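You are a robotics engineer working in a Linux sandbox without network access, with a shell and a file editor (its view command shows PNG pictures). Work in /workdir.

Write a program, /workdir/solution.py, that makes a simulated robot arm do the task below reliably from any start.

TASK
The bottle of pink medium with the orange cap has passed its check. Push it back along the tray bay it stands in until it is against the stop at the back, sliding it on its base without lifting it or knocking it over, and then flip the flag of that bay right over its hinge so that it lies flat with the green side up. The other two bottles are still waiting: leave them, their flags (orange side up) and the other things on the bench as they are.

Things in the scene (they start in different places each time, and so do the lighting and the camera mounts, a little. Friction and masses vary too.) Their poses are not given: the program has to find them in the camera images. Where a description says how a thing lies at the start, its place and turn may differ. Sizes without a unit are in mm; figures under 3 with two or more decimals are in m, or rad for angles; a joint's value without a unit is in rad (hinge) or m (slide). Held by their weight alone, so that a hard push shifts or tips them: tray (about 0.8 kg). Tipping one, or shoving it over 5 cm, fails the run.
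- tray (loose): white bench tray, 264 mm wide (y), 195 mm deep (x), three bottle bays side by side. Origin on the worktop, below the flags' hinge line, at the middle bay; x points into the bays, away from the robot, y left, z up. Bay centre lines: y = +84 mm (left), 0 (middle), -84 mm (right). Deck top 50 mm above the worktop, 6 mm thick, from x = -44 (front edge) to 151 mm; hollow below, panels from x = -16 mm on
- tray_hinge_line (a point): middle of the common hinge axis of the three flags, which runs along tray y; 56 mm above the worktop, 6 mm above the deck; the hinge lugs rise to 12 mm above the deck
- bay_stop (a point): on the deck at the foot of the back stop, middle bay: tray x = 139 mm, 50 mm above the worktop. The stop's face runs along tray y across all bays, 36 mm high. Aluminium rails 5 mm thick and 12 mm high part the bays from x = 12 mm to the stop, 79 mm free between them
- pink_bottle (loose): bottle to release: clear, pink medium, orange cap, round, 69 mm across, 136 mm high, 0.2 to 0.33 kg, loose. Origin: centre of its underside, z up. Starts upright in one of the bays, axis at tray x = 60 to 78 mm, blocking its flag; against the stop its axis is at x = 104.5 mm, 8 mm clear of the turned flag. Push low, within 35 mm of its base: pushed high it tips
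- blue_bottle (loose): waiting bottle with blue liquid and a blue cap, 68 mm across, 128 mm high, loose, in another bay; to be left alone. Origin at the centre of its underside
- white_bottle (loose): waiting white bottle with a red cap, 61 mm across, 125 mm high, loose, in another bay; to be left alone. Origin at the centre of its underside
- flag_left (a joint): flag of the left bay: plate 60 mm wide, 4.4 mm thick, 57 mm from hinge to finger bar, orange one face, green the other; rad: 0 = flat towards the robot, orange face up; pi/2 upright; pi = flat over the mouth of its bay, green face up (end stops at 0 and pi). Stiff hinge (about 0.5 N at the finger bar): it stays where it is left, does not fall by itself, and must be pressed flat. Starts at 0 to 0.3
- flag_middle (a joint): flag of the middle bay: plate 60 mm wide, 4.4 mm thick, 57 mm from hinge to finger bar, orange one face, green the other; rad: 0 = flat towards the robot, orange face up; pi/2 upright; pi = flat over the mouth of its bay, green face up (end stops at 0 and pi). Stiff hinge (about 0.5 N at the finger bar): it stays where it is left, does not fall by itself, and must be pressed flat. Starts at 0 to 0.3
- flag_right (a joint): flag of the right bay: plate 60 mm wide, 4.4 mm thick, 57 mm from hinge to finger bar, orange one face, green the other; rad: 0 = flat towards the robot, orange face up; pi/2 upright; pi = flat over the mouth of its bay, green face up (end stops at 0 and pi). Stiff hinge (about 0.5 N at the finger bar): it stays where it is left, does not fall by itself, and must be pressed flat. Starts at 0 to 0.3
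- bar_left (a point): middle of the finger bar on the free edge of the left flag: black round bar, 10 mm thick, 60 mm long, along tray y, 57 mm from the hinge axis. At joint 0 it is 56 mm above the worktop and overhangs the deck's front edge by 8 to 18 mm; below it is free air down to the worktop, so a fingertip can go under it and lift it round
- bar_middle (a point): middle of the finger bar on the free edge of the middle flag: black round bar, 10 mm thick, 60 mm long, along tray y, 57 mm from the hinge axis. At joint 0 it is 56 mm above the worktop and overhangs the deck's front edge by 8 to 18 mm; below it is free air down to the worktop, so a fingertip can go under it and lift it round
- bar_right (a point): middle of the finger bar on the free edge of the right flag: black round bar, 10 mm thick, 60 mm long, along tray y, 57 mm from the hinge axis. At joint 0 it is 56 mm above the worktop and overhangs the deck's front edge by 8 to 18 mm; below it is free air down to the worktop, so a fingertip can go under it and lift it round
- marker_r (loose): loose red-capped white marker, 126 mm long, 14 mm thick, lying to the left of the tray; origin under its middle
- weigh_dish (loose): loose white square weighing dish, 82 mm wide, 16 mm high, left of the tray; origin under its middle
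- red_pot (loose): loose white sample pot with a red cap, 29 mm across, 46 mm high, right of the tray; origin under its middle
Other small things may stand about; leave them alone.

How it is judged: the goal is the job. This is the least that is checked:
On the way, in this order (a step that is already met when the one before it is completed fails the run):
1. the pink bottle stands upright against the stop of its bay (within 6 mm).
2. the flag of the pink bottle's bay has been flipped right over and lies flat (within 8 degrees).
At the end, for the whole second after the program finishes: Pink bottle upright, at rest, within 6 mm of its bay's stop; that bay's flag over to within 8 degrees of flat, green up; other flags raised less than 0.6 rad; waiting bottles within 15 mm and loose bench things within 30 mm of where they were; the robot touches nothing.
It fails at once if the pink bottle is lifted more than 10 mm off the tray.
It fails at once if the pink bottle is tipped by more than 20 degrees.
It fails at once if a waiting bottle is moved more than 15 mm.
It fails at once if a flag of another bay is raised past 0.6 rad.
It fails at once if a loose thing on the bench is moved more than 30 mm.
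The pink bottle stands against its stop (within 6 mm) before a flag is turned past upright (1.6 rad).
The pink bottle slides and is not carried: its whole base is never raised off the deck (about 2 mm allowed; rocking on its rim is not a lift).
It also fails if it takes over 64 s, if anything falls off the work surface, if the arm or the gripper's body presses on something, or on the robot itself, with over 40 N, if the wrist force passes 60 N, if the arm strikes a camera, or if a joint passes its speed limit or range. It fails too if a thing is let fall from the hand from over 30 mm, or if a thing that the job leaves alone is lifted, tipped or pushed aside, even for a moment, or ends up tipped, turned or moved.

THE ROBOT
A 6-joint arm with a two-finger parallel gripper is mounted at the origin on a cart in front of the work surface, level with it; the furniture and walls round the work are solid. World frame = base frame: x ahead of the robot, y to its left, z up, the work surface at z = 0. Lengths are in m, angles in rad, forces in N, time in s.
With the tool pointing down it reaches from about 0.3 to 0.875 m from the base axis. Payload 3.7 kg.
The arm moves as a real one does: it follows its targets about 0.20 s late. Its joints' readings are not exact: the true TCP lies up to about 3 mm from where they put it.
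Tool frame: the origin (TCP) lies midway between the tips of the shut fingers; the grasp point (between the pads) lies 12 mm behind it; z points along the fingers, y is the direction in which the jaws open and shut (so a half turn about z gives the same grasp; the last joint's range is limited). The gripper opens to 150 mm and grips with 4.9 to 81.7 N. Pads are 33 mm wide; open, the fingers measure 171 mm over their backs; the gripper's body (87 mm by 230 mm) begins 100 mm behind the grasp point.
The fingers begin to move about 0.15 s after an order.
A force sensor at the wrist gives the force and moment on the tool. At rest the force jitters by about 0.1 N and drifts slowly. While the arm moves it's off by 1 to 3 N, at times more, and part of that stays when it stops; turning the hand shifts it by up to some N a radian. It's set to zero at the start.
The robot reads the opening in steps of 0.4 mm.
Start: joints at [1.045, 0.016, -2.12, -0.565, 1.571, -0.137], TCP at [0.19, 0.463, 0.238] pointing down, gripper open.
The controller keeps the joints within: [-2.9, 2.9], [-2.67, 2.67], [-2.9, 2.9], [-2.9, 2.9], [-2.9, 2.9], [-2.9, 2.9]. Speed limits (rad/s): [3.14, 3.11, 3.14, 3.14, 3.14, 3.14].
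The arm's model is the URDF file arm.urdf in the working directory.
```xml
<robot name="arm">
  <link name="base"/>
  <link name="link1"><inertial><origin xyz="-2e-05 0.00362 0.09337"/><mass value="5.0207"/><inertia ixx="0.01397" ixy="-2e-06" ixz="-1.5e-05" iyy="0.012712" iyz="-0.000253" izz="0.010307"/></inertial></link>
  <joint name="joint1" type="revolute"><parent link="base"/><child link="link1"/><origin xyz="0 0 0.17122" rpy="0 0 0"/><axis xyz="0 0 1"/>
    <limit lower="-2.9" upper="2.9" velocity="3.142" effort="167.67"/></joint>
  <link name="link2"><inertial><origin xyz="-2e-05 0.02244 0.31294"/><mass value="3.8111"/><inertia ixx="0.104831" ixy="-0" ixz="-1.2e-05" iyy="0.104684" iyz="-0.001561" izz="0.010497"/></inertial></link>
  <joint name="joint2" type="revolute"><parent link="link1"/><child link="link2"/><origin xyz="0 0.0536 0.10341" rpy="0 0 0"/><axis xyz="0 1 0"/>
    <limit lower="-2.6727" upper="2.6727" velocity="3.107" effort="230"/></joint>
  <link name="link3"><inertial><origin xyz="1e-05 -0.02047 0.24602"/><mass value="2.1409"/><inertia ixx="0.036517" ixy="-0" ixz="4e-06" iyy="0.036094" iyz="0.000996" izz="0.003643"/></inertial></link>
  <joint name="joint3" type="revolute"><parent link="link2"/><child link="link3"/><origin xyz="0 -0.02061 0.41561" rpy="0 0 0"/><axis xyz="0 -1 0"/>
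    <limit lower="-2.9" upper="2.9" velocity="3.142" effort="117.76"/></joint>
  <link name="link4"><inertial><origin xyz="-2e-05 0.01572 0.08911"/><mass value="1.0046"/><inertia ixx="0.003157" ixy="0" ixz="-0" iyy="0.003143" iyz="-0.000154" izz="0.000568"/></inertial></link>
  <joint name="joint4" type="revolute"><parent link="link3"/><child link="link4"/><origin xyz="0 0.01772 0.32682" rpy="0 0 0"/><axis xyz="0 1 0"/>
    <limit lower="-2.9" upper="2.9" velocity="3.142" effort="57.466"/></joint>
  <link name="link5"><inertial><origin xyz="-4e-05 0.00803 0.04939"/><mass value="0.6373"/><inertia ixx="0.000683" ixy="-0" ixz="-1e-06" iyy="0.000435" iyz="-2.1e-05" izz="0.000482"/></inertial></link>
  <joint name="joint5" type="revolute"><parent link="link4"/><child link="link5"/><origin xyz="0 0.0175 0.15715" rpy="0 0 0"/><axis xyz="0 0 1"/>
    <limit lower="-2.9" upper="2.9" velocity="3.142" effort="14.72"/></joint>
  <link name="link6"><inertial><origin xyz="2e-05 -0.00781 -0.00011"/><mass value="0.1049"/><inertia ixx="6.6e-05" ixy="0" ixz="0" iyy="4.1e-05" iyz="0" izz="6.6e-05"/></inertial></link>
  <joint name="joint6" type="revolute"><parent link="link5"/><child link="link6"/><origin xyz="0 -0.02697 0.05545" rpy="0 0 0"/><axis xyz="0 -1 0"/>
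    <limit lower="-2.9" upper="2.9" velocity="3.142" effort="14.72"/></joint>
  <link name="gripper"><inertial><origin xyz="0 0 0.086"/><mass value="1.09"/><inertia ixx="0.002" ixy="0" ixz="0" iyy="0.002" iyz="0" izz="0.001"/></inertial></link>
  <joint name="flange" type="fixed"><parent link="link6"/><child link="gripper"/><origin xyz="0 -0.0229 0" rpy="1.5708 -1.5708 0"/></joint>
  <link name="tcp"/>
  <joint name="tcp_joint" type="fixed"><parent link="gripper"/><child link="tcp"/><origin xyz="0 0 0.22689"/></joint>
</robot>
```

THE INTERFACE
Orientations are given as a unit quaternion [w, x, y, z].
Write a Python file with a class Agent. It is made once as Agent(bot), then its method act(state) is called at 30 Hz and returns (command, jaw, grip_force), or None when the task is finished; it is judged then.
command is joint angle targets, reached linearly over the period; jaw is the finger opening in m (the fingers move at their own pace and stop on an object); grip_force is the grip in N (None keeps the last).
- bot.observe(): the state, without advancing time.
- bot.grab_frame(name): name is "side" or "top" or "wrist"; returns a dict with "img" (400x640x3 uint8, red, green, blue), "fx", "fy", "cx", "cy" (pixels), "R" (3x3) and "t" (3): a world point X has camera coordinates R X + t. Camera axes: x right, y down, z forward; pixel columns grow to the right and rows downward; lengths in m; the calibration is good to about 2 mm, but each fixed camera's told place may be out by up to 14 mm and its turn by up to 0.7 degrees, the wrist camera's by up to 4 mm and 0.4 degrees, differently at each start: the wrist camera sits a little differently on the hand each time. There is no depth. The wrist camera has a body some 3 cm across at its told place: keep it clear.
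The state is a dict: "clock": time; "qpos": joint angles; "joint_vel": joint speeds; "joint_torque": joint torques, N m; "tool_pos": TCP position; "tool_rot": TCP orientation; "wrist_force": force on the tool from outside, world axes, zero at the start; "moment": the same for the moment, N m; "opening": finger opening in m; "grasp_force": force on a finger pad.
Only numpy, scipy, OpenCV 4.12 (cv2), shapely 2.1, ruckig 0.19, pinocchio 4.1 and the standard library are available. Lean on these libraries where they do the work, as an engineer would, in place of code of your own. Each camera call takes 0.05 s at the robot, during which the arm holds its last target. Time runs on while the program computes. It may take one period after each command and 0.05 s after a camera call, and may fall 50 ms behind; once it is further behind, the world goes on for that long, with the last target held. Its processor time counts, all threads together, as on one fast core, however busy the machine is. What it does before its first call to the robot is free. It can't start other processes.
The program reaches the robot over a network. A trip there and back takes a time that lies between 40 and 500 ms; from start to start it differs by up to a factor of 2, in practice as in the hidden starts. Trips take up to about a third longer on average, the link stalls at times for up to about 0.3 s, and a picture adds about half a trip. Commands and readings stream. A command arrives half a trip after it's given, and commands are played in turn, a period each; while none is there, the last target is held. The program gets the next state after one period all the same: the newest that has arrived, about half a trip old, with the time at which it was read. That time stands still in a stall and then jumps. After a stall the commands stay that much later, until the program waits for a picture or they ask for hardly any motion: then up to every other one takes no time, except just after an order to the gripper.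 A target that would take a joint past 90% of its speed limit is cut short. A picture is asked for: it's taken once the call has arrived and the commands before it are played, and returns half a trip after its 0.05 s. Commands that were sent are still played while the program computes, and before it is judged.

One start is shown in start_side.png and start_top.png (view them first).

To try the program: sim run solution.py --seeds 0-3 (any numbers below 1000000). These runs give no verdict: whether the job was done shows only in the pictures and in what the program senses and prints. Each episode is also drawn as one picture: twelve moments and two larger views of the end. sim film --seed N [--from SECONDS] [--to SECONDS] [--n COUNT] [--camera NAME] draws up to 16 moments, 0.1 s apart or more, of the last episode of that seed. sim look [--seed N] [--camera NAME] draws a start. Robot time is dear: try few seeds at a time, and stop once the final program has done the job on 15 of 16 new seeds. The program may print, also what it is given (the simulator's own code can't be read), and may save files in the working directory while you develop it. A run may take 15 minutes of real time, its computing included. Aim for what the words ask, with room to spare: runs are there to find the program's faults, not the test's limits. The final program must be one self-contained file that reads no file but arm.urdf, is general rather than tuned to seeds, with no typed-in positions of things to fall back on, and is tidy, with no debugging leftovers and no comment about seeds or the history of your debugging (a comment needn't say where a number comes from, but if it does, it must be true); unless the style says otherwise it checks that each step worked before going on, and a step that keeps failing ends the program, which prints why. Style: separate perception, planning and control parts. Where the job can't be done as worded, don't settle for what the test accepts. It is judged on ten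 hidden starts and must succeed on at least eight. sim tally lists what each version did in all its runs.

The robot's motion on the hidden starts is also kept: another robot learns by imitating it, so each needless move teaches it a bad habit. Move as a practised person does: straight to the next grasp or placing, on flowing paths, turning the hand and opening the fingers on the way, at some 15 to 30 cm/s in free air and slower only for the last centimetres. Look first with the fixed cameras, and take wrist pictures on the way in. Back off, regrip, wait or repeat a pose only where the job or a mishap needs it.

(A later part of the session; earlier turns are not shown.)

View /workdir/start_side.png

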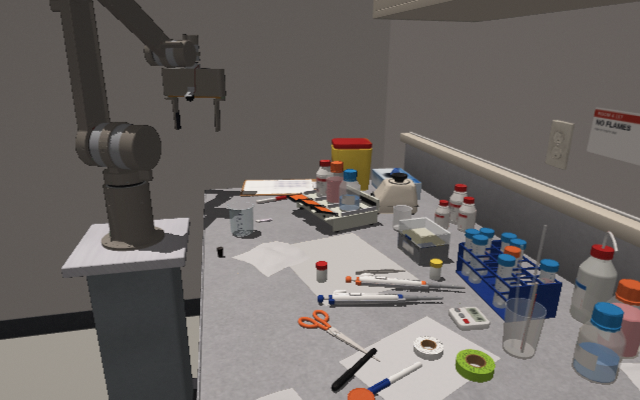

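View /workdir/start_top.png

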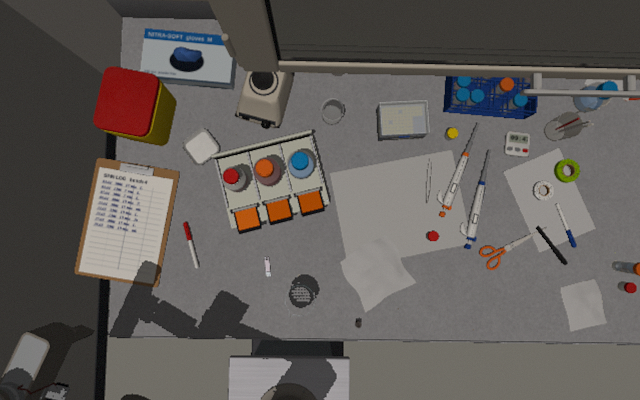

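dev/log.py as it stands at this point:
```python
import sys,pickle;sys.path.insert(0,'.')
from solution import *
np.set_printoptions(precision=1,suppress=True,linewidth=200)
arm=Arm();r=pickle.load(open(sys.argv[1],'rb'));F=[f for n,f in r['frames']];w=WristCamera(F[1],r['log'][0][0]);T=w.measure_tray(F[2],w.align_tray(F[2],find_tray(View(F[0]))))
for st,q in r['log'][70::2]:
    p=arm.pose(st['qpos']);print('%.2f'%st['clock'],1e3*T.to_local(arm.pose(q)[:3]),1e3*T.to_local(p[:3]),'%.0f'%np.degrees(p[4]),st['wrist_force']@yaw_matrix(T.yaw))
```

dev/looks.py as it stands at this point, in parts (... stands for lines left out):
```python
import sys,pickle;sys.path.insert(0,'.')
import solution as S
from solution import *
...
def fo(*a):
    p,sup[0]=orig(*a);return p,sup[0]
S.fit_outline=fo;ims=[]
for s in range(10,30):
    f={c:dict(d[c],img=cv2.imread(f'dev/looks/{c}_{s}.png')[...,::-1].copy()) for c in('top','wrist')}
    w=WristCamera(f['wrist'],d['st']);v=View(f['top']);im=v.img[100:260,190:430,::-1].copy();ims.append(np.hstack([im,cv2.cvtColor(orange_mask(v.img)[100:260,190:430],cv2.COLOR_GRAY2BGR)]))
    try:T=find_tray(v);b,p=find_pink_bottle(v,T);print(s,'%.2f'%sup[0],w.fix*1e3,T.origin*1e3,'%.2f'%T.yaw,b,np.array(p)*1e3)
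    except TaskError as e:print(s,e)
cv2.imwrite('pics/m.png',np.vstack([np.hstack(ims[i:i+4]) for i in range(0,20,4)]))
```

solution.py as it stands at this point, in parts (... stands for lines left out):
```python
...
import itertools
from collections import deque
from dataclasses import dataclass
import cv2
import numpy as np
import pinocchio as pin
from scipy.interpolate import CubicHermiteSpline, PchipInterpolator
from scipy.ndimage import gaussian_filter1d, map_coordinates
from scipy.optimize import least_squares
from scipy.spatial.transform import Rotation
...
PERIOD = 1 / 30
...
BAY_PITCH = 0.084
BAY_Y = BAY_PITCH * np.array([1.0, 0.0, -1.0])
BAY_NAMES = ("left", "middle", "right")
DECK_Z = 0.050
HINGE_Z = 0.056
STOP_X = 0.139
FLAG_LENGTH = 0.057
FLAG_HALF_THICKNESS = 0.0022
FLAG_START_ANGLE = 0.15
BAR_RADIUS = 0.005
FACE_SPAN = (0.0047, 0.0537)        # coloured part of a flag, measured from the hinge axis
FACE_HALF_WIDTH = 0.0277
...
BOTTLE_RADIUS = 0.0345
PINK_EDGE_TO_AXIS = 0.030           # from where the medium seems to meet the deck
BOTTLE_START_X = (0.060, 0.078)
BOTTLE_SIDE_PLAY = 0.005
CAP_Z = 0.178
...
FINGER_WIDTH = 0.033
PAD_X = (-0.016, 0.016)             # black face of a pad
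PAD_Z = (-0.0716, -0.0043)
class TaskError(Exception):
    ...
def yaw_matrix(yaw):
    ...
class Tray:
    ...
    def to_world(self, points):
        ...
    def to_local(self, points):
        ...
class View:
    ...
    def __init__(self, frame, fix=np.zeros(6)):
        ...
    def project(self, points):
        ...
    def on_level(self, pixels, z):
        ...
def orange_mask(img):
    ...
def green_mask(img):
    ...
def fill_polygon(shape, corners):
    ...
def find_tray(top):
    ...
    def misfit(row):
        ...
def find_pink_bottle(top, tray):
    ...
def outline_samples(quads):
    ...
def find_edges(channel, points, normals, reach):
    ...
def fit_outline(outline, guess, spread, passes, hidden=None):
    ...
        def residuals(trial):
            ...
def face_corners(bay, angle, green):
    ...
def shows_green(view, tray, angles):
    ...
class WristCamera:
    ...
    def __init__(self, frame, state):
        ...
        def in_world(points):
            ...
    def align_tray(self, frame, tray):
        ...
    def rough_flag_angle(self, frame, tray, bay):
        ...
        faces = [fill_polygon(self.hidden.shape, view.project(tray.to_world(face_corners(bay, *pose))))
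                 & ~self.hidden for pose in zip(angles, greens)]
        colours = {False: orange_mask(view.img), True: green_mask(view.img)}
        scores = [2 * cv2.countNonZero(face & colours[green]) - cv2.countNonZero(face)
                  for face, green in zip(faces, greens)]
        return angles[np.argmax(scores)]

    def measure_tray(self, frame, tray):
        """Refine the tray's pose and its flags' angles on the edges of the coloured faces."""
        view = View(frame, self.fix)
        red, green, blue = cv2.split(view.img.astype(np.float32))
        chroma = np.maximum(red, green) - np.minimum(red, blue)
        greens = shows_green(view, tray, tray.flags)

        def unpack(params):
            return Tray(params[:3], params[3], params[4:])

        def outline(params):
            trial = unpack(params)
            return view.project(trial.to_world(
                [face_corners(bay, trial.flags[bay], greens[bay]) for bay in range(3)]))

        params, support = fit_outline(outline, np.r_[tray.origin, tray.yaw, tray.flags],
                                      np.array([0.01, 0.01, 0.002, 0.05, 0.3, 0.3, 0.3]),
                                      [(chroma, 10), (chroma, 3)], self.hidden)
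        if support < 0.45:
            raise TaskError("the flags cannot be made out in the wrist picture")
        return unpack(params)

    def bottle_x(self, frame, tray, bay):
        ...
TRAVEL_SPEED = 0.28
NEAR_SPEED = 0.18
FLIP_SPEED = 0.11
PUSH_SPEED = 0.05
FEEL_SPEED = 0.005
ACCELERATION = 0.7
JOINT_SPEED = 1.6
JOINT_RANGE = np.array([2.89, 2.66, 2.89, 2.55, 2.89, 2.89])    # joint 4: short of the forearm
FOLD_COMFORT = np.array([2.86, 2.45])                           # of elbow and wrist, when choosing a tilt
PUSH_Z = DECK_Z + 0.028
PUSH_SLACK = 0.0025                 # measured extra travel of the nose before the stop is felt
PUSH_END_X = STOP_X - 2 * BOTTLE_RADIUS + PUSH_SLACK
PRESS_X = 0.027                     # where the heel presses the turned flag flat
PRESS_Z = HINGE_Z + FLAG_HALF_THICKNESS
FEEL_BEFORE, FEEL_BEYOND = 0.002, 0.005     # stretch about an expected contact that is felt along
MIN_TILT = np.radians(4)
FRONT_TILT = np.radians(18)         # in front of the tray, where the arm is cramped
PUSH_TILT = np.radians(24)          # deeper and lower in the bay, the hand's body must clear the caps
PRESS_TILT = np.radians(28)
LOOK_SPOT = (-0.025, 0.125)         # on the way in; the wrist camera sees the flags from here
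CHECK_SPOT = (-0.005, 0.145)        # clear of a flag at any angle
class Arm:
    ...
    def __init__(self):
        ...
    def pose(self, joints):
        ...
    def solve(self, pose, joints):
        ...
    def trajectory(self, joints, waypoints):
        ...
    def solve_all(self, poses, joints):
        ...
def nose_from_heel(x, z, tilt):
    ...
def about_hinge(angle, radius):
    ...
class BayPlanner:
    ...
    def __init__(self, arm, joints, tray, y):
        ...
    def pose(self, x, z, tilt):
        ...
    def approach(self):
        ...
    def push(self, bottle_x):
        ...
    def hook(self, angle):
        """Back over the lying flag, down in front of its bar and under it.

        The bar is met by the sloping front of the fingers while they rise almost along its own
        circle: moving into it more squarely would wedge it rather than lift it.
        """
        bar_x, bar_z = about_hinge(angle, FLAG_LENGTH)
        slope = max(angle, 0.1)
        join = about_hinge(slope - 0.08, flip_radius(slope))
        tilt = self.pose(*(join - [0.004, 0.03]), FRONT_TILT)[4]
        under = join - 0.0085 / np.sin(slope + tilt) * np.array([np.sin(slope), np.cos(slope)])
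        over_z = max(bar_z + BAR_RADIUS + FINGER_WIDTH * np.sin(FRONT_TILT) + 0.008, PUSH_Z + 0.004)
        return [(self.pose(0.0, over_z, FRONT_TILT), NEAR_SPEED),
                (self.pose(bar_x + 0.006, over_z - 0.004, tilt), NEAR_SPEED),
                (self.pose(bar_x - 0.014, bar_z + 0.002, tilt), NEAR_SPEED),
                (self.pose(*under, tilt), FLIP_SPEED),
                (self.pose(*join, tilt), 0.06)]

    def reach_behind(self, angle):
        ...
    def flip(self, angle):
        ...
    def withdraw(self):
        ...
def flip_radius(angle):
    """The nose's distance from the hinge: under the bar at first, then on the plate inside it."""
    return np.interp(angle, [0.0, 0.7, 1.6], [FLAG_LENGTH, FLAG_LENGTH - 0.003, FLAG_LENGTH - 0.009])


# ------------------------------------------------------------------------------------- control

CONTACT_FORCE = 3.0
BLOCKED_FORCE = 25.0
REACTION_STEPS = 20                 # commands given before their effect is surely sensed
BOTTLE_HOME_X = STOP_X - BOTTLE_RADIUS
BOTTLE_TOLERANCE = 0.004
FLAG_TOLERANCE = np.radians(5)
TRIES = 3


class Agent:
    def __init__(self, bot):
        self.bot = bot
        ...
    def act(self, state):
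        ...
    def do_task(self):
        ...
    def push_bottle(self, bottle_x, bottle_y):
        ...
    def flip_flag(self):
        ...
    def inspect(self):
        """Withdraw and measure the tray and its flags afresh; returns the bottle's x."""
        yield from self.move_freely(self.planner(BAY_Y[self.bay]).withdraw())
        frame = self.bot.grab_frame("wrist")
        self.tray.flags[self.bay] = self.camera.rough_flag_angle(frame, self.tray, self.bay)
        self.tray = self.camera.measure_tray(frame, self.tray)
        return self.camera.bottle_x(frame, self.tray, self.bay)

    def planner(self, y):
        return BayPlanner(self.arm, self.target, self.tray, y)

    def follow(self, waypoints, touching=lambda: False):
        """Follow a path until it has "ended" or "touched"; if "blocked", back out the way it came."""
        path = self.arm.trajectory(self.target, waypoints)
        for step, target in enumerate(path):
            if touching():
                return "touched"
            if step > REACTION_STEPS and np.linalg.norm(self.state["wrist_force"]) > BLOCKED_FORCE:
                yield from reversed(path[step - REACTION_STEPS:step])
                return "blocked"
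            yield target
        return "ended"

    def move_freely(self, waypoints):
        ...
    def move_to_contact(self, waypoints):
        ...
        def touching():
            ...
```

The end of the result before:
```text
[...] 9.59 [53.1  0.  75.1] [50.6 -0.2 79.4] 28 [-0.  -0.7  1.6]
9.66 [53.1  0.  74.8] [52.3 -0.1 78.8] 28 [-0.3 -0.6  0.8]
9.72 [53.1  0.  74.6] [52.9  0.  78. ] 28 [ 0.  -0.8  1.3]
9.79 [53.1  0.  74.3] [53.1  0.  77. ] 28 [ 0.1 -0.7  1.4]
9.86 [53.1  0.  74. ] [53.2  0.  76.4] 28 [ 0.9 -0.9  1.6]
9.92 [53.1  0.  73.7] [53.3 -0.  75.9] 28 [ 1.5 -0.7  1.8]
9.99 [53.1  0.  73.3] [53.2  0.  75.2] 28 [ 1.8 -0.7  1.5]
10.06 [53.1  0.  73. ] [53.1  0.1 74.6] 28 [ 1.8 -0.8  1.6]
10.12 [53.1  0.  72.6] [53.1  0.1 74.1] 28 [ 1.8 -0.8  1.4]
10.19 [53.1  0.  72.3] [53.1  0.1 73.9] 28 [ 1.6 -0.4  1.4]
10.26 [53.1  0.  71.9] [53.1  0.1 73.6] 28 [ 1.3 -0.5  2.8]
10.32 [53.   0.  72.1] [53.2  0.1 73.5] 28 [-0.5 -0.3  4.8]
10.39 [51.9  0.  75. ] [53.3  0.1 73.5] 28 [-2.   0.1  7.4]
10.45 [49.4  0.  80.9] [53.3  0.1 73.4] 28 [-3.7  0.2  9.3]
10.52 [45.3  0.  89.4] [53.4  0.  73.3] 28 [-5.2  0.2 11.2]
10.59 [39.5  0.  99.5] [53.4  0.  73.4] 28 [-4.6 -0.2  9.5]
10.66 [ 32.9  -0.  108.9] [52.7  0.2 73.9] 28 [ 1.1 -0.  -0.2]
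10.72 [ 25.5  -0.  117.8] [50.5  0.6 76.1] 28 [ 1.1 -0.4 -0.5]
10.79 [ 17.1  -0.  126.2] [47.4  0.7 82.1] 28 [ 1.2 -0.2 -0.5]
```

```bash
cd /workdir; python - <<'E'
s=open('solution.py').read()
def rep(a,b):
    global s
    assert a in s,a
    s=s.replace(a,b)
rep("np.interp(angle, [0.0, 0.7, 1.6], [FLAG_LENGTH, FLAG_LENGTH - 0.003, FLAG_LENGTH - 0.009])","FLAG_LENGTH - np.interp(angle, [0.0, 0.85, 1.7], [0.0015, 0.002, 0.009])")
rep("        under = join - 0.0085 / np.sin(slope + tilt) * np.array","        run_up = min(0.0095 / np.sin(slope + tilt), 0.035)\n        under = join - run_up * np.array")
rep('''    def measure_tray(self, frame, tray):
        """Refine the tray's pose and its flags' angles on the edges of the coloured faces."""
''','''    def measure_tray(self, frame, *guesses):
        """The tray's pose and its flags' angles, from whichever guess leads to the best fit."""
        tray, support = max((self.fit_tray(frame, guess) for guess in guesses), key=lambda fit: fit[1])
        if support < 0.4:
            raise TaskError("the flags cannot be made out in the wrist picture")
        return tray

    def measure_turned_flag(self, frame, tray, bay):
        """As measure_tray after one flag has moved. A raised and a flat flag can look alike: try both."""
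        angles = {self.rough_flag_angle(frame, tray, bay), np.pi}
        return self.measure_tray(frame, *(
            Tray(tray.origin, tray.yaw, np.where(np.arange(3) == bay, angle, tray.flags)) for angle in angles))

    def fit_tray(self, frame, tray):
        """Refine a guess on the edges of the coloured faces; also returns the share that fits."""
''')
rep('''        if support < 0.45:
            raise TaskError("the flags cannot be made out in the wrist picture")
        return unpack(params)
''','''        return unpack(params), support
''')
rep('''        self.tray.flags[self.bay] = self.camera.rough_flag_angle(frame, self.tray, self.bay)
        self.tray = self.camera.measure_tray(frame, self.tray)
''','''        self.tray = self.camera.measure_turned_flag(frame, self.tray, self.bay)
''')
rep("FLAG_TOLERANCE = np.radians(5)","FLAG_TOLERANCE = np.radians(3)")
open('solution.py','w').write(s)
E
for dx in 0.003 -0.003; do cat solution.py dev/tail.py > dev/stress.py; cat >> dev/stress.py <<E
    def flip_flag(s):
        global FRONT_TILT
        FRONT_TILT=np.radians(8); s.tray.origin=s.tray.to_world([$dx,0,0])
        return (yield from super().flip_flag())
E
sim run dev/stress.py --seeds 20 | grep -v drawn; done
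cat solution.py dev/tail.py > dev/retry.py; cat >> dev/retry.py <<E
    _n=0
    def follow(s,w,*a):
        if a:
            s._n+=1
            if s._n==1: w=[w[0],((w[0][0]+w[1][0])/2,.05)]
            if s._n==3: w=w[:-7]
            if s._n==4: w=w[:-2]
        return (yield from super().follow(w,*a))
E
sim run dev/retry.py --seeds 12
```

```text
seed 20: ran (13.17 s)
  peaks (forces smoothed over 0.04 s; joint_speed as a share of its limit): {'wrist_N': 11.56, 'joint_speed': 0.43}
  printed:
    contact True t 5.6583 [73.4  0.5 78.2] maxF before 2.3 mintilt 18
    contact True t 10.2917 [56.2  0.  73.6] maxF before 2.4 mintilt 8
    tray [561.1 -17.7  -1.3] 0.02 moved [-3.1 -0.5  0.3] 0.0 flags [0.01 0.09 0.05] [0.01 3.22 0.04] bottle 104.8
    done: the bottle in the middle bay is at its stop and its flag is green
    blob shifts mm [33.2  0.   0.1  0.1  0.   0.3  0.7]
    log 10407
1 run
seed 20: ran (13.18 s)
  peaks (forces smoothed over 0.04 s; joint_speed as a share of its limit): {'wrist_N': 11.94, 'joint_speed': 0.41}
  printed:
    contact True t 5.6583 [73.4  0.5 78.2] maxF before 2.3 mintilt 18
    contact True t 10.325 [56.2  0.  73.6] maxF before 2.9 mintilt 8
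    tray [555.1 -17.9  -1.3] 0.02 moved [ 2.8 -0.4  0.2] 0.001 flags [0.01 0.09 0.05] [0.01 3.22 0.04] bottle 105.0
    done: the bottle in the middle bay is at its stop and its flag is green
    blob shifts mm [33.3  0.4  0.1  0.1  0.   0.4  0.3]
    log 10407
1 run
seed 12: ran (18.96 s)
  peaks (forces smoothed over 0.04 s; joint_speed as a share of its limit): {'wrist_N': 11.17, 'joint_speed': 0.44}
  printed:
    contact False t 4.05 [37.4 81.7 79.1] maxF before 1.2 mintilt 18
    tray [545.5 -60.7  -1.3] 0.24 moved [-0.  -0.1  0.1] -0.0 flags [0.22 0.24 0.19] [0.09 0.25 0.19] bottle 81.5
    stop not felt; the bottle is 23 mm short of it
    contact True t 7.2917 [73.7 82.1 78.3] maxF before 1.9 mintilt 18
    contact False t 9.95 [-33.2  83.5  98.5] maxF before 2.5 mintilt 16
    tray [545.5 -60.9  -1.2] 0.24 moved [-0.4  0.4 -0. ] 0.005 flags [0.09 0.25 0.19] [1.4  0.26 0.19] bottle 106.0
    the flag is 100 degrees short of flat
    contact False t 12.5333 [22.7 83.1 96.3] maxF before 2.3 mintilt 18
    tray [545.  -60.6  -1.2] 0.24 moved [ 0.3 -0.4  0.2] -0.004 flags [1.4  0.26 0.19] [2.58 0.25 0.19] bottle 105.5
    the flag is 32 degrees short of flat
    contact True t 16.1333 [56.1 84.  73.6] maxF before 2.9 mintilt 18
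    tray [545.4 -60.9  -1. ] 0.24 moved [ 0. -0.  0.] -0.0 flags [2.58 0.25 0.19] [3.19 0.25 0.19] bottle 105.3
    done: the bottle in the left bay is at its stop and its flag is green
    blob shifts mm [28.3  0.1  0.2  0.1  0.1  0.   0.3]
    log 42496
seed 12 drawn, picture: /workdir/pics/film_17_12.png
1 run
```

```bash
cd /workdir; sed -n '20,50p;/-- planning/,/-- control/p' solution.py; sim run solution.py --seeds 100-105
```

```text

PERIOD = 1 / 30

# Tray, in its own frame.
BAY_PITCH = 0.084
BAY_Y = BAY_PITCH * np.array([1.0, 0.0, -1.0])
BAY_NAMES = ("left", "middle", "right")
DECK_Z = 0.050
HINGE_Z = 0.056
STOP_X = 0.139
FLAG_LENGTH = 0.057
FLAG_HALF_THICKNESS = 0.0022
FLAG_START_ANGLE = 0.15
BAR_RADIUS = 0.005
FACE_SPAN = (0.0047, 0.0537)        # coloured part of a flag, measured from the hinge axis
FACE_HALF_WIDTH = 0.0277

# Pink bottle.
BOTTLE_RADIUS = 0.0345
PINK_EDGE_TO_AXIS = 0.030           # from where the medium seems to meet the deck
BOTTLE_START_X = (0.060, 0.078)
BOTTLE_SIDE_PLAY = 0.005
CAP_Z = 0.178

# Fingers, in the tool frame.
FINGER_WIDTH = 0.033
PAD_X = (-0.016, 0.016)             # black face of a pad
PAD_Z = (-0.0716, -0.0043)


class TaskError(Exception):
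# ------------------------------------------------------------------------------------ planning

TRAVEL_SPEED = 0.28
NEAR_SPEED = 0.18
FLIP_SPEED = 0.11
PUSH_SPEED = 0.05
FEEL_SPEED = 0.005
ACCELERATION = 0.7
JOINT_SPEED = 1.6
JOINT_RANGE = np.array([2.89, 2.66, 2.89, 2.55, 2.89, 2.89])    # joint 4: short of the forearm
FOLD_COMFORT = np.array([2.86, 2.45])                           # of elbow and wrist, when choosing a tilt

PUSH_Z = DECK_Z + 0.028
PUSH_SLACK = 0.0025                 # measured extra travel of the nose before the stop is felt
PUSH_END_X = STOP_X - 2 * BOTTLE_RADIUS + PUSH_SLACK
PRESS_X = 0.027                     # where the heel presses the turned flag flat
PRESS_Z = HINGE_Z + FLAG_HALF_THICKNESS
FEEL_BEFORE, FEEL_BEYOND = 0.002, 0.005     # stretch about an expected contact that is felt along
MIN_TILT = np.radians(4)
FRONT_TILT = np.radians(18)         # in front of the tray, where the arm is cramped
PUSH_TILT = np.radians(24)          # deeper and lower in the bay, the hand's body must clear the caps
PRESS_TILT = np.radians(28)
LOOK_SPOT = (-0.025, 0.125)         # on the way in; the wrist camera sees the flags from here
CHECK_SPOT = (-0.005, 0.145)        # clear of a flag at any angle


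class Arm:
    """Kinematics in terms of hand poses."""

    def __init__(self):
        self.model = pin.buildModelFromUrdf("arm.urdf")
        self.data = self.model.createData()
        self.tcp = self.model.getFrameId("tcp")

    def pose(self, joints):
        pin.framesForwardKinematics(self.model, self.data, joints)
        tool = self.data.oMf[self.tcp]
        front = tool.rotation[:, 0]
        return np.r_[tool.translation + front * FINGER_WIDTH / 2,
                     np.arctan2(front[1], front[0]), np.arcsin(front[2])]

    def solve(self, pose, joints):
        """Joint angles for a hand pose, near the given ones; None if it is out of reach."""
        turn = yaw_matrix(pose[3]) @ pin.utils.rotate("y", -float(pose[4])) @ np.diag([1.0, -1.0, -1.0])
        goal = pin.SE3(turn, pose[:3] - turn[:, 0] * FINGER_WIDTH / 2)
        for _ in range(30):
            pin.framesForwardKinematics(self.model, self.data, joints)
            error = pin.log6(self.data.oMf[self.tcp].actInv(goal)).vector
            if np.linalg.norm(error) < 1e-6:
                return joints if np.all(np.abs(joints) < JOINT_RANGE) else None
            step = np.linalg.solve(pin.computeFrameJacobian(self.model, self.data, joints, self.tcp), error)
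            joints = joints + step * min(1.0, 0.3 / np.abs(step).max())
        return None

    def trajectory(self, joints, waypoints):
        """One joint target a period along a smooth curve through (pose, speed on the way to it)."""
        poses = np.array([self.pose(joints)] + [pose for pose, _ in waypoints])
        gaps = np.linalg.norm(np.diff(poses, axis=0) * [1, 1, 1, 0.03, 0.03], axis=1)
        knots = np.r_[0, np.cumsum(np.maximum(gaps, 1e-5))]
        curve = PchipInterpolator(knots, poses)
        fine = 10
        along = np.interp(np.arange(fine * len(gaps) + 1) / fine, np.arange(len(knots)), knots)
        steps = np.diff(along)

        limit = np.repeat([speed for _, speed in waypoints], fine)
        turning = np.abs(np.diff(self.solve_all(curve(along), joints), axis=0)).max(axis=1)
        limit = np.minimum(limit, JOINT_SPEED * steps / (turning + 1e-9))
        bend = np.linalg.norm(curve(along[:-1] + steps / 2, 2)[:, :3], axis=1)
        limit = np.minimum(limit, np.sqrt(ACCELERATION / (bend + 1e-9)))
        squared = np.r_[0, np.minimum(limit[:-1], limit[1:]), 0] ** 2
        speeds = np.sqrt(np.min(squared + 2 * ACCELERATION * np.abs(along - along[:, None]), axis=1))
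        times = np.r_[0, np.cumsum(2 * steps / (speeds[:-1] + speeds[1:]))]
        ticks = np.linspace(0, times[-1], int(np.ceil(times[-1] / PERIOD)) + 1)[1:]
        return self.solve_all(curve(CubicHermiteSpline(times, along, speeds)(ticks)), joints)

    def solve_all(self, poses, joints):
        path = []
        for pose in poses:
            joints = self.solve(pose, joints)
            if joints is None:
                raise TaskError("the path leaves the arm's reach")
            path.append(joints)
        return path


def nose_from_heel(x, z, tilt):
    return x + FINGER_WIDTH * np.cos(tilt), z + FINGER_WIDTH * np.sin(tilt)


def about_hinge(angle, radius):
    return np.array([-radius * np.cos(angle), HINGE_Z + radius * np.sin(angle)])


class BayPlanner:
    """Waypoints in the upright plane at tray `y`."""

    def __init__(self, arm, joints, tray, y):
        self.arm, self.joints, self.tray, self.y = arm, joints, tray, y

    def pose(self, x, z, tilt):
        """The nose at (x, z), the hand tilted as asked, or less if the arm would fold too tightly."""
        pose = np.r_[self.tray.to_world([x, self.y, z]), self.tray.yaw, tilt]
        while pose[4] > MIN_TILT:
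            joints = self.arm.solve(pose, self.joints)
            if joints is not None and np.all(np.abs(joints[2:4]) < FOLD_COMFORT):
                return pose
            pose[4] -= np.radians(1)
        raise TaskError("the tray is out of the arm's reach")

    def approach(self):
        """Straight to the bay's mouth; the hand tilts late, once it has passed the arm's base."""
        start, end = self.arm.pose(self.joints), self.pose(*LOOK_SPOT, FRONT_TILT)
        return [(start + (end - start) * [share, share, share, share, share ** 4], TRAVEL_SPEED)
                for share in np.linspace(0.2, 1, 5)]

    def push(self, bottle_x):
        """Down over the hinge to the bottle, and along the bay until it is almost at the stop."""
        meet = min(bottle_x - BOTTLE_RADIUS - 0.007, PUSH_END_X - 0.02)
        return [(self.pose(meet, PUSH_Z, FRONT_TILT), NEAR_SPEED),
                (self.pose(PUSH_END_X - FEEL_BEFORE, PUSH_Z, PUSH_TILT), PUSH_SPEED),
                (self.pose(PUSH_END_X + FEEL_BEYOND, PUSH_Z, PUSH_TILT), FEEL_SPEED)]

    def hook(self, angle):
        """Back over the lying flag, down in front of its bar and under it.

        The bar is met by the sloping front of the fingers while they rise almost along its own
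        circle: moving into it more squarely would wedge it rather than lift it.
        """
        bar_x, bar_z = about_hinge(angle, FLAG_LENGTH)
        slope = max(angle, 0.1)
        join = about_hinge(slope - 0.08, flip_radius(slope))
        tilt = self.pose(*(join - [0.004, 0.03]), FRONT_TILT)[4]
        run_up = min(0.0095 / np.sin(slope + tilt), 0.035)
        under = join - run_up * np.array([np.sin(slope), np.cos(slope)])
        over_z = max(bar_z + BAR_RADIUS + FINGER_WIDTH * np.sin(FRONT_TILT) + 0.008, PUSH_Z + 0.004)
        return [(self.pose(0.0, over_z, FRONT_TILT), NEAR_SPEED),
                (self.pose(bar_x + 0.006, over_z - 0.004, tilt), NEAR_SPEED),
                (self.pose(bar_x - 0.014, bar_z + 0.002, tilt), NEAR_SPEED),
                (self.pose(*under, tilt), FLIP_SPEED),
                (self.pose(*join, tilt), 0.06)]

    def reach_behind(self, angle):
        """Down behind a flag that is already raised."""
        x, z = about_hinge(min(angle, 2.4) - 0.4, flip_radius(angle))
        return [(self.pose(x, CHECK_SPOT[1], FRONT_TILT), NEAR_SPEED),
                (self.pose(x, z, FRONT_TILT), FLIP_SPEED)]

    def flip(self, angle):
        """Carry the flag round with the nose until the heel takes over, which presses it flat."""
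        waypoints = self.hook(angle) if angle < 0.9 else self.reach_behind(angle)
        first_tilt = waypoints[-1][0][4]
        last_tilt = self.pose(*about_hinge(np.pi - PRESS_TILT, flip_radius(np.pi)), PRESS_TILT)[4]
        takeover = np.pi - last_tilt - 0.03
        for turn in np.arange(takeover, min(angle + 0.15, 2.3), -0.25)[::-1]:
            tilt = np.interp(turn, [0.3, takeover], [first_tilt, last_tilt])
            waypoints.append((self.pose(*about_hinge(turn, flip_radius(turn)), tilt), FLIP_SPEED))
        x, z = nose_from_heel(PRESS_X, PRESS_Z, last_tilt)
        return waypoints + [(self.pose(x, z + FEEL_BEFORE, last_tilt), PUSH_SPEED),
                            (self.pose(x, z - FEEL_BEYOND, last_tilt), FEEL_SPEED)]

    def withdraw(self):
        """Out along the fingers, and on to where the wrist camera sees the result."""
        pose = self.arm.pose(self.joints)
        (x, _, z), tilt = self.tray.to_local(pose[:3]), pose[4]
        return [(self.pose(x - 0.04 * np.sin(tilt), z + 0.04 * np.cos(tilt), tilt), NEAR_SPEED),
                (self.pose(*CHECK_SPOT, tilt), NEAR_SPEED)]


def flip_radius(angle):
    """The nose's distance from the hinge: under the bar at first, then on the plate inside it."""
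    return FLAG_LENGTH - np.interp(angle, [0.0, 0.85, 1.7], [0.0015, 0.002, 0.009])


# ------------------------------------------------------------------------------------- control
seed 100: ran (12.47 s)
  peaks (forces smoothed over 0.04 s; joint_speed as a share of its limit): {'wrist_N': 12.79, 'joint_speed': 0.32}
  printed:
    done: the bottle in the middle bay is at its stop and its flag is green
seed 101: ran (13.33 s)
  peaks (forces smoothed over 0.04 s; joint_speed as a share of its limit): {'wrist_N': 22.91, 'joint_speed': 0.24}
  printed:
    done: the bottle in the right bay is at its stop and its flag is green
seed 102: ran (12.22 s)
  peaks (forces smoothed over 0.04 s; joint_speed as a share of its limit): {'wrist_N': 16.34, 'joint_speed': 0.38}
  printed:
    done: the bottle in the middle bay is at its stop and its flag is green
seed 103: ran (12.39 s)
  peaks (forces smoothed over 0.04 s; joint_speed as a share of its limit): {'wrist_N': 20.64, 'joint_speed': 0.47}
  printed:
    done: the bottle in the left bay is at its stop and its flag is green
seed 104: ran (11.98 s)
  peaks (forces smoothed over 0.04 s; joint_speed as a share of its limit): {'wrist_N': 12.3, 'joint_speed': 0.38}
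  printed:
    done: the bottle in the middle bay is at its stop and its flag is green
seed 105: ran (12.41 s)
  peaks (forces smoothed over 0.04 s; joint_speed as a share of its limit): {'wrist_N': 11.81, 'joint_speed': 0.37}
  printed:
    done: the bottle in the right bay is at its stop and its flag is green
seed 100 drawn, picture: /workdir/pics/film_23_100.png
seed 101 drawn, picture: /workdir/pics/film_23_101.png
seed 102 drawn, picture: /workdir/pics/film_23_102.png
seed 103 drawn, picture: /workdir/pics/film_23_103.png
seed 104 drawn, picture: /workdir/pics/film_23_104.png
seed 105 drawn, picture: /workdir/pics/film_23_105.png
6 run
```

```bash
cd /workdir; cat solution.py dev/tail.py > dev/run.py; for s in 101 103; do sim run dev/run.py --seeds $s | grep -v drawn | tee /tmp/o; k=$(awk '/ log /{print $2}' /tmp/o); python dev/log.py dev/r_$k.pkl | tr -d '[]' | awk '{if($9*$9+$10*$10+$11*$11>12)print $0" *"; else print}' | grep -B4 '\*'; done
```

```text
seed 101: ran (13.82 s)
  peaks (forces smoothed over 0.04 s; joint_speed as a share of its limit): {'wrist_N': 22.91, 'joint_speed': 0.24}
  printed:
    contact True t 6.1833 [ 73.7 -85.4  78.2] maxF before 2.5 mintilt 18
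    contact True t 10.75 [ 56.2 -84.   73.6] maxF before 2.5 mintilt 18
    tray [569.4 -65.7  -1.6] 0.06 moved [-0.2 -0.3 -0.6] -0.002 flags [0.11 0.2  0.13] [0.11 0.21 3.18] bottle 105.5
    done: the bottle in the right bay is at its stop and its flag is green
    blob shifts mm [37.   0.1  0.1  0.2  0.3  0.   0. ]
    log 90814
1 run
5.88  74.5 -85.4  78.   72.5 -85.4  78.4 24 -0.5 -0.4  0.6
5.95  74.9 -85.4  78.   72.9 -85.4  78.3 24 -1.1 -0.2  0.8
6.01  75.2 -85.4  78.   73.2 -85.4  78.3 24 -1.  -0.1  0.9
6.08  75.5 -85.4  78.   73.5 -85.4  78.2 24 -1.9  0.1  1.6
6.14  75.9 -85.4  78.   73.7 -85.4  78.2 24 -3.2  0.2  2.5 *
6.22  74.3 -85.4  78.3  73.9 -85.5  78.1 24 -5.   0.3  3.3 *
6.28  69.8 -85.2  79.3  74.1 -85.5  78.  24 -6.8  0.8  4.3 *
6.35  62.1 -85.   80.9  74.3 -85.5  78.  24 -8.6  0.9  5.3 *
6.42  51.5 -84.8  82.7  74.5 -85.6  77.9 24 -10.5   0.9   6.2 *
6.48  39.6 -84.6  84.3  74.7 -85.6  77.9 24 -12.    1.    7.8 *
6.55  27.8 -84.4  85.5  74.6 -85.6  77.7 24 -9.8  0.9  8.8 *
--
10.48  56.1 -84.   71.7  56.1 -84.   74.4 28  1.3 -0.7  1.4
10.55  56.1 -84.   71.3  56.1 -84.   74.1 28  1.  -0.4  1.3
10.62  56.1 -84.   70.9  56.1 -84.   73.9 28  1.1 -0.3  0.9
10.68  56.1 -84.   70.5  56.1 -84.   73.6 28  1.1 -0.5  1.7
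10.75  56.  -84.   70.6  56.2 -84.   73.5 28 -0.6 -0.   4.2 *
10.82  54.9 -84.   73.4  56.3 -84.   73.4 28 -2.3  0.7  6.4 *
10.88  52.7 -84.   78.8  56.4 -84.1  73.3 28 -4.   1.3  8.8 *
10.95  48.9 -84.   86.8  56.4 -84.1  73.3 28 -5.8  2.2 11.  *
11.02  43.4 -84.   96.5  56.5 -84.1  73.2 28 -7.7  2.4 13.3 *
11.08  37.2 -84.  105.8  56.5 -84.1  73.1 28 -9.8  3.1 15.7 *
11.14  30.3 -84.  114.6  56.6 -84.1  73.1 28 -11.6   3.6  17.9 *
11.22  22.5 -84.  122.9  56.6 -84.2  73.1 28 -12.8   4.   18.4 *
11.28  14.1 -84.  130.9  56.5 -84.1  73.3 28 -7.2  1.9 11.7 *
seed 103: ran (12.9 s)
  peaks (forces smoothed over 0.04 s; joint_speed as a share of its limit): {'wrist_N': 20.64, 'joint_speed': 0.47}
  printed:
    contact True t 5.4833 [73.7 81.9 77.5] maxF before 2.7 mintilt 18
    contact True t 9.85 [56.9 84.  72.5] maxF before 3.3 mintilt 9
    tray [492.  -71.1  -1.1] 0.22 moved [-0.3 -0.   0.4] 0.001 flags [0.27 0.21 0.08] [3.21 0.2  0.08] bottle 104.8
    done: the bottle in the left bay is at its stop and its flag is green
    blob shifts mm [30.6  0.1  0.1  0.1  0.2  0.2  0.3]
    log 11635
1 run
5.17 74.2 81.7 78.  72.6 81.9 77.7 24 -1.1 -0.5  0.1
5.25 74.6 81.7 78.  72.9 81.9 77.5 24 -1.1 -0.7  0.4
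5.32 74.9 81.7 78.  73.2 81.9 77.5 24 -1.3 -0.4  0.3
5.38 75.2 81.7 78.  73.5 81.9 77.5 24 -2.6 -0.3  0.2
5.45 75.6 81.7 78.  73.7 81.9 77.5 24 -3.6 -0.1  0.5 *
5.52 74.1 81.8 78.6 73.9 81.8 77.5 24 -5.  -0.3  0.7 *
5.58 69.6 82.  80.3 74.1 81.8 77.4 24 -7.2 -0.3  1.3 *
5.61 62.1 82.3 83.  74.1 81.8 77.4 24 -7.7  0.3  1.6 *
5.61 51.7 82.7 86.3 74.1 81.8 77.4 24 -7.7  0.3  1.6 *
5.61 40.  83.1 89.4 74.1 81.8 77.4 24 -7.7  0.3  1.6 *
--
9.58 56.9 84.  71.  57.1 84.  74.1 25 0.1 0.  0.5
9.65 56.9 84.  70.6 57.  84.  73.3 25  0.2 -0.2  0.3
9.72 56.9 84.  70.2 56.9 84.  72.9 25 0.2 0.1 0.6
9.78 56.9 84.  69.8 56.9 84.  72.6 25 -0.  -0.1  1.1
9.85 56.8 84.  70.  57.  84.  72.4 25 -1.1  0.2  3.5 *
9.92 55.9 84.  72.9 57.  84.  72.3 25 -2.2  0.4  6.  *
9.98 53.9 84.  78.7 57.1 84.  72.2 25 -4.   0.6  8.7 *
10.05 50.5 84.  87.1 57.1 84.  72.1 25 -5.9  0.8 11.2 *
10.12 45.4 84.  97.2 57.2 84.  72.1 25 -7.3  1.5 13.7 *
10.18  39.4  84.  106.7 57.2 83.9 72.  25 -9.3  1.9 16.4 *
10.25  32.6  84.  115.4 57.3 83.9 71.9 25 -10.9   2.2  18.4 *
10.32  24.6  84.  123.7 57.2 83.9 72.  25 -9.5  1.9 14.7 *
```

```bash
cd /workdir; python - <<'E'
s=open('solution.py').read()
def rep(a,b):
    global s
    assert a in s,a
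    s=s.replace(a,b)
rep("PUSH_SLACK = 0.0025 ","PUSH_SLACK = 0.003  ")
rep("0.002, 0.005     #","0.002, 0.0025    #")
rep("touching=lambda: False):","touching=None):")
rep('''        for step, target in enumerate(path):
            if touching():''','''        if touching:
            path += path[-1:] * REACTION_STEPS
        for step, target in enumerate(path):
            if touching and touching():''')
rep("# commands given before their effect is surely sensed","# periods allowed for a command's effect to be sensed")
rep("and along the bay until it is almost at the stop.","along the bay, and slowly up to the stop.")
open('solution.py','w').write(s)
E
sim run solution.py --seeds 200-207 | tee /tmp/a
```

```text
seed 200: ran (11.96 s)
  peaks (forces smoothed over 0.04 s; joint_speed as a share of its limit): {'wrist_N': 11.09, 'joint_speed': 0.45}
  printed:
    done: the bottle in the middle bay is at its stop and its flag is green
seed 201: ran (12.34 s)
  peaks (forces smoothed over 0.04 s; joint_speed as a share of its limit): {'wrist_N': 15.25, 'joint_speed': 0.4}
  printed:
    done: the bottle in the left bay is at its stop and its flag is green
seed 202: ran (12.37 s)
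  peaks (forces smoothed over 0.04 s; joint_speed as a share of its limit): {'wrist_N': 13.72, 'joint_speed': 0.34}
  printed:
    done: the bottle in the middle bay is at its stop and its flag is green
seed 203: ran (12.77 s)
  peaks (forces smoothed over 0.04 s; joint_speed as a share of its limit): {'wrist_N': 18.9, 'joint_speed': 0.3}
  printed:
    done: the bottle in the right bay is at its stop and its flag is green
seed 204: ran (12.07 s)
  peaks (forces smoothed over 0.04 s; joint_speed as a share of its limit): {'wrist_N': 11.28, 'joint_speed': 0.38}
  printed:
    done: the bottle in the left bay is at its stop and its flag is green
seed 205: ran (12.53 s)
  peaks (forces smoothed over 0.04 s; joint_speed as a share of its limit): {'wrist_N': 15.12, 'joint_speed': 0.4}
  printed:
    done: the bottle in the left bay is at its stop and its flag is green
seed 206: ran (11.94 s)
  peaks (forces smoothed over 0.04 s; joint_speed as a share of its limit): {'wrist_N': 13.65, 'joint_speed': 0.4}
  printed:
    done: the bottle in the left bay is at its stop and its flag is green
seed 207: ran (12.01 s)
  peaks (forces smoothed over 0.04 s; joint_speed as a share of its limit): {'wrist_N': 11.05, 'joint_speed': 0.39}
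  printed:
    done: the bottle in the left bay is at its stop and its flag is green
seed 200 drawn, picture: /workdir/pics/film_33_200.png
seed 201 drawn, picture: /workdir/pics/film_33_201.png
seed 202 drawn, picture: /workdir/pics/film_33_202.png
seed 203 drawn, picture: /workdir/pics/film_33_203.png
seed 204 drawn, picture: /workdir/pics/film_33_204.png
seed 205 drawn, picture: /workdir/pics/film_33_205.png
seed 206 drawn, picture: /workdir/pics/film_33_206.png
seed 207 drawn, picture: /workdir/pics/film_33_207.png
8 run
```

```bash
cd /workdir; sim run solution.py --seeds 208-215 | tee /tmp/b | grep -v drawn; python - <<'E'
import cv2,numpy as np,re
F=re.findall(r'/workdir/\S+png',open('/tmp/a').read()+open('/tmp/b').read());I=[]
for f in F:
    m=cv2.imread(f);I.append(np.hstack([cv2.resize(m[675:1075,:600],(330,220),interpolation=cv2.INTER_AREA),m[790:1010,740:1060]]))
I+=[I[0]*0]*2
cv2.imwrite('pics/m.png',np.vstack([np.hstack(I[i:i+3]) for i in range(0,18,3)]))
E
f=$(sim film --seed 203 --from 3.5 --to 11 --n 16 --camera wrist | awk '{print $2}'); cp $f pics/n.png; sim tally | tail -8
```

View /workdir/pics/m.png

View /workdir/pics/n.png

```text
seed 208: ran (11.88 s)
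  peaks (forces smoothed over 0.04 s; joint_speed as a share of its limit): {'wrist_N': 13.16, 'joint_speed': 0.36}
  printed:
    done: the bottle in the left bay is at its stop and its flag is green
seed 209: ran (12.86 s)
  peaks (forces smoothed over 0.04 s; joint_speed as a share of its limit): {'wrist_N': 14.33, 'joint_speed': 0.32}
  printed:
    done: the bottle in the left bay is at its stop and its flag is green
seed 210: ran (11.99 s)
  peaks (forces smoothed over 0.04 s; joint_speed as a share of its limit): {'wrist_N': 12.59, 'joint_speed': 0.35}
  printed:
    done: the bottle in the middle bay is at its stop and its flag is green
seed 211: ran (12.56 s)
  peaks (forces smoothed over 0.04 s; joint_speed as a share of its limit): {'wrist_N': 14.02, 'joint_speed': 0.3}
  printed:
    done: the bottle in the middle bay is at its stop and its flag is green
seed 212: ran (12.44 s)
  peaks (forces smoothed over 0.04 s; joint_speed as a share of its limit): {'wrist_N': 11.94, 'joint_speed': 0.3}
  printed:
    done: the bottle in the middle bay is at its stop and its flag is green
seed 213: ran (12.53 s)
  peaks (forces smoothed over 0.04 s; joint_speed as a share of its limit): {'wrist_N': 12.11, 'joint_speed': 0.29}
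  printed:
    done: the bottle in the right bay is at its stop and its flag is green
seed 214: ran (12.33 s)
  peaks (forces smoothed over 0.04 s; joint_speed as a share of its limit): {'wrist_N': 16.02, 'joint_speed': 0.37}
  printed:
    done: the bottle in the left bay is at its stop and its flag is green
seed 215: ran (13.05 s)
  peaks (forces smoothed over 0.04 s; joint_speed as a share of its limit): {'wrist_N': 11.57, 'joint_speed': 0.23}
  printed:
    done: the bottle in the right bay is at its stop and its flag is green
8 run
version 6, dev/stress.py: 1 runs, on seeds 20; peak wrist force 13 N, highest fall 0 mm, largest shift of a thing to be left alone 0 mm
version 7, dev/run.py: 1 runs, on seeds 18; peak wrist force 14 N, highest fall 0 mm, largest shift of a thing to be left alone 0 mm
version 8, dev/stress.py: 1 runs, on seeds 20; peak wrist force 12 N, highest fall 0 mm, largest shift of a thing to be left alone 0 mm
version 9, dev/stress.py: 1 runs, on seeds 20; peak wrist force 12 N, highest fall 0 mm, largest shift of a thing to be left alone 0 mm
version 10, dev/retry.py: 1 runs, on seeds 12; peak wrist force 11 N, highest fall 0 mm, largest shift of a thing to be left alone 0 mm
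version 11, solution.py: 6 runs, on seeds 100-105; peak wrist force 23 N, highest fall 0 mm, largest shift of a thing to be left alone 0 mm
version 12, dev/run.py: 2 runs, on seeds 101,103; peak wrist force 23 N, highest fall 0 mm, largest shift of a thing to be left alone 0 mm
version 13, solution.py as it stands: 16 runs, on seeds 200-215; peak wrist force 19 N, highest fall 0 mm, largest shift of a thing to be left alone 0 mm
```

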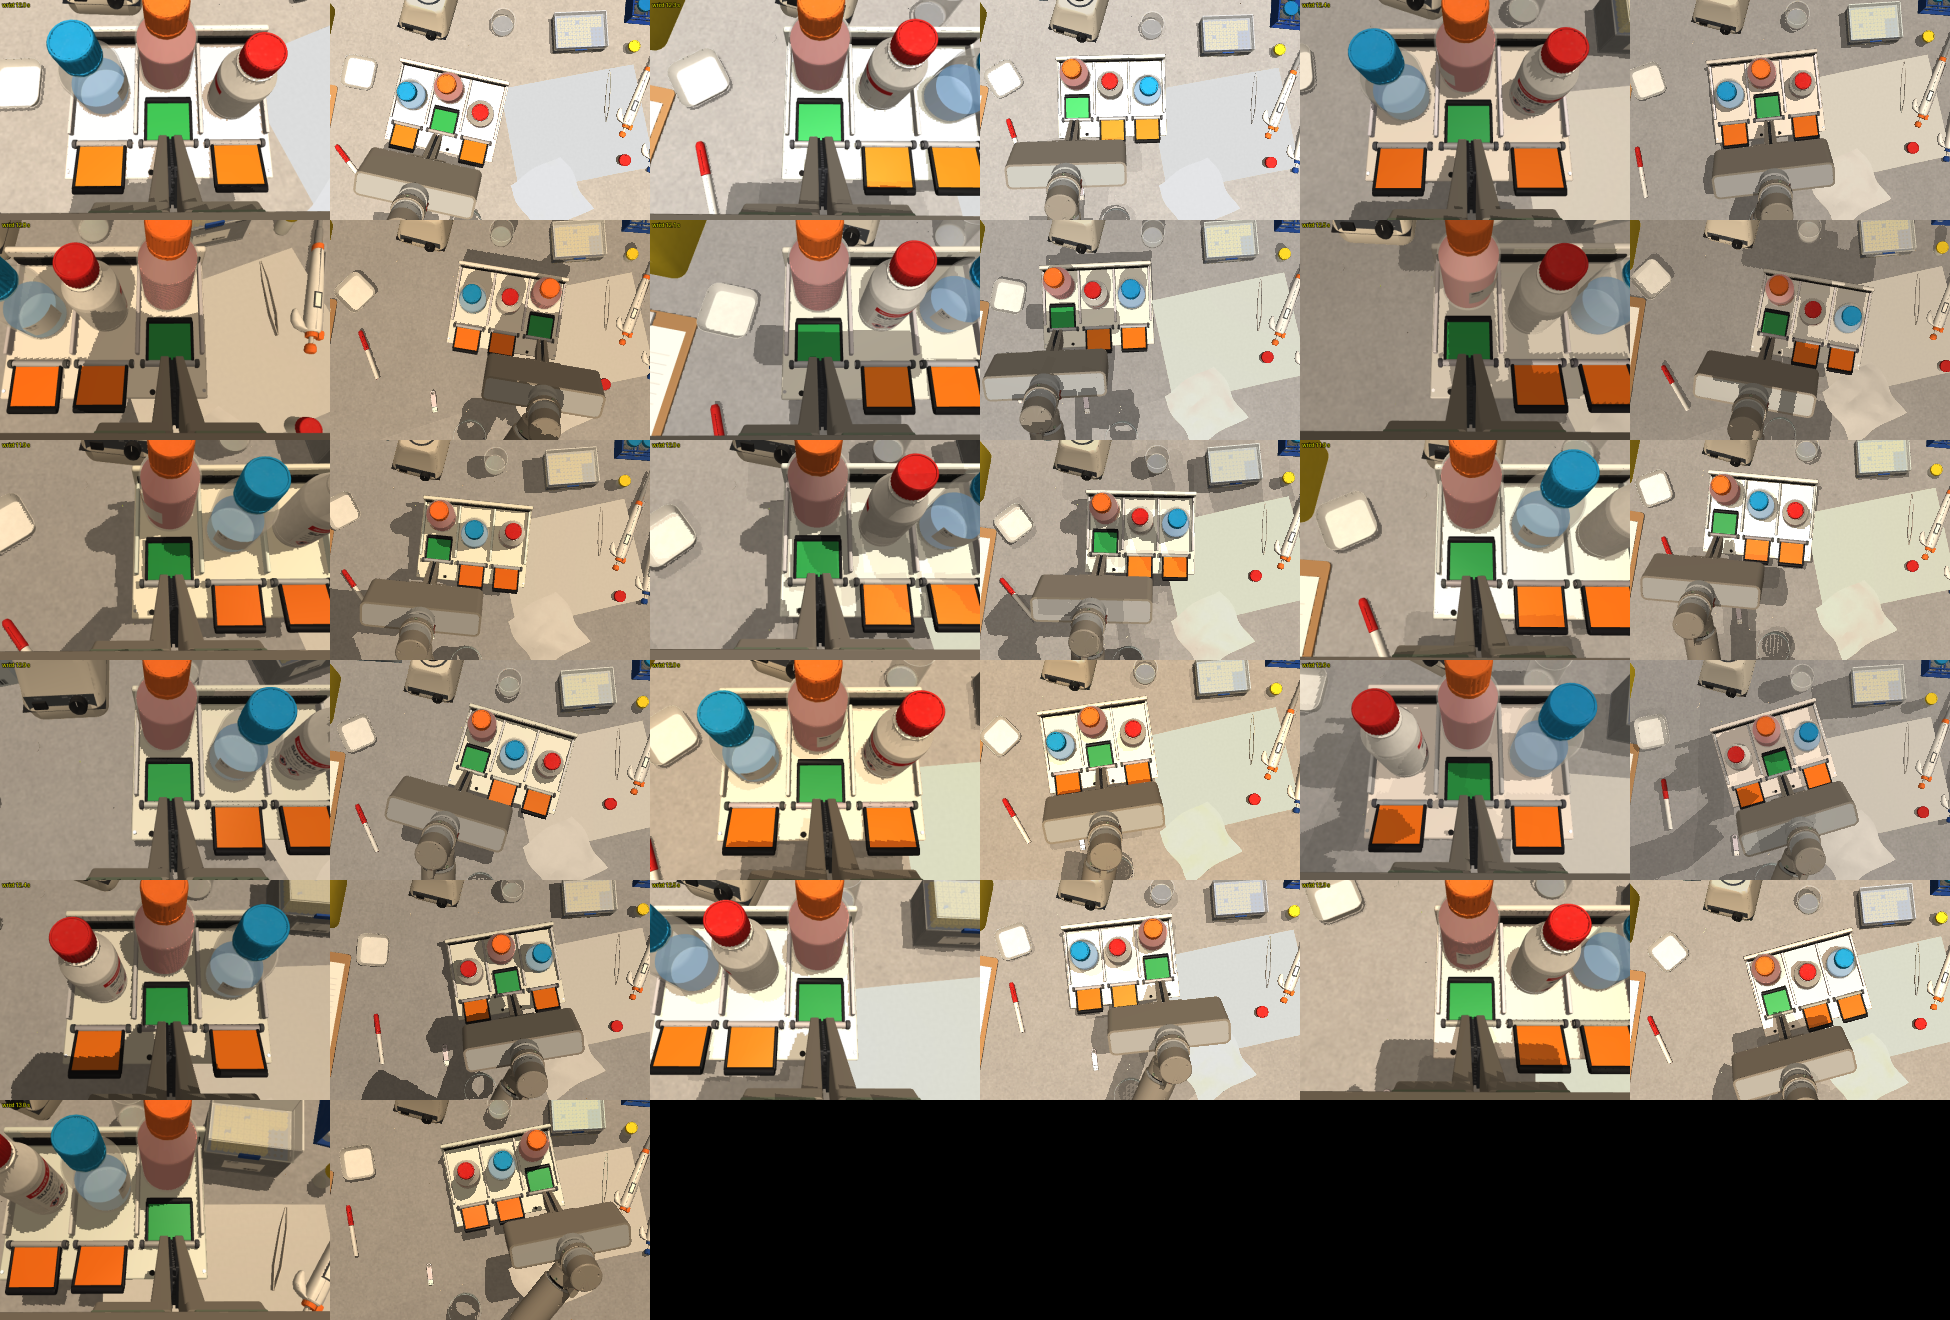

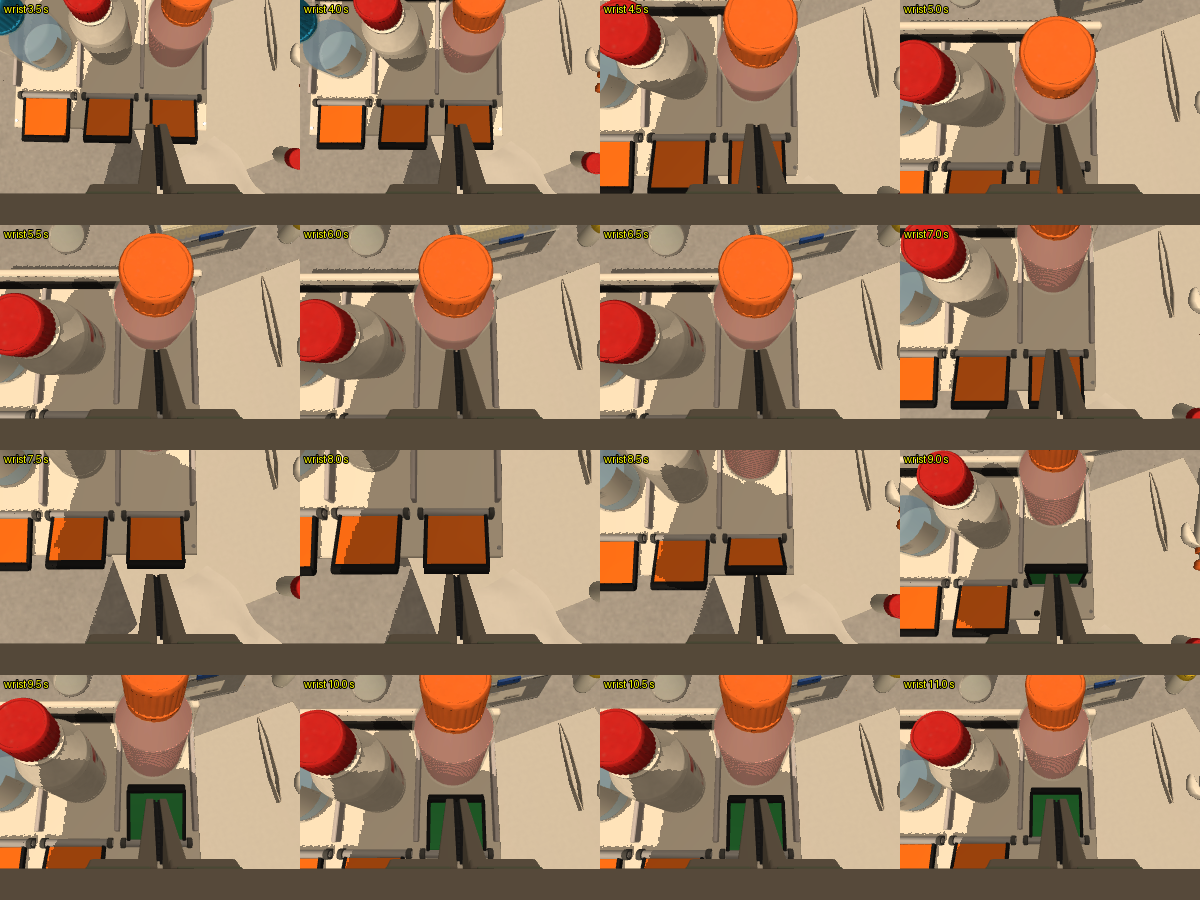

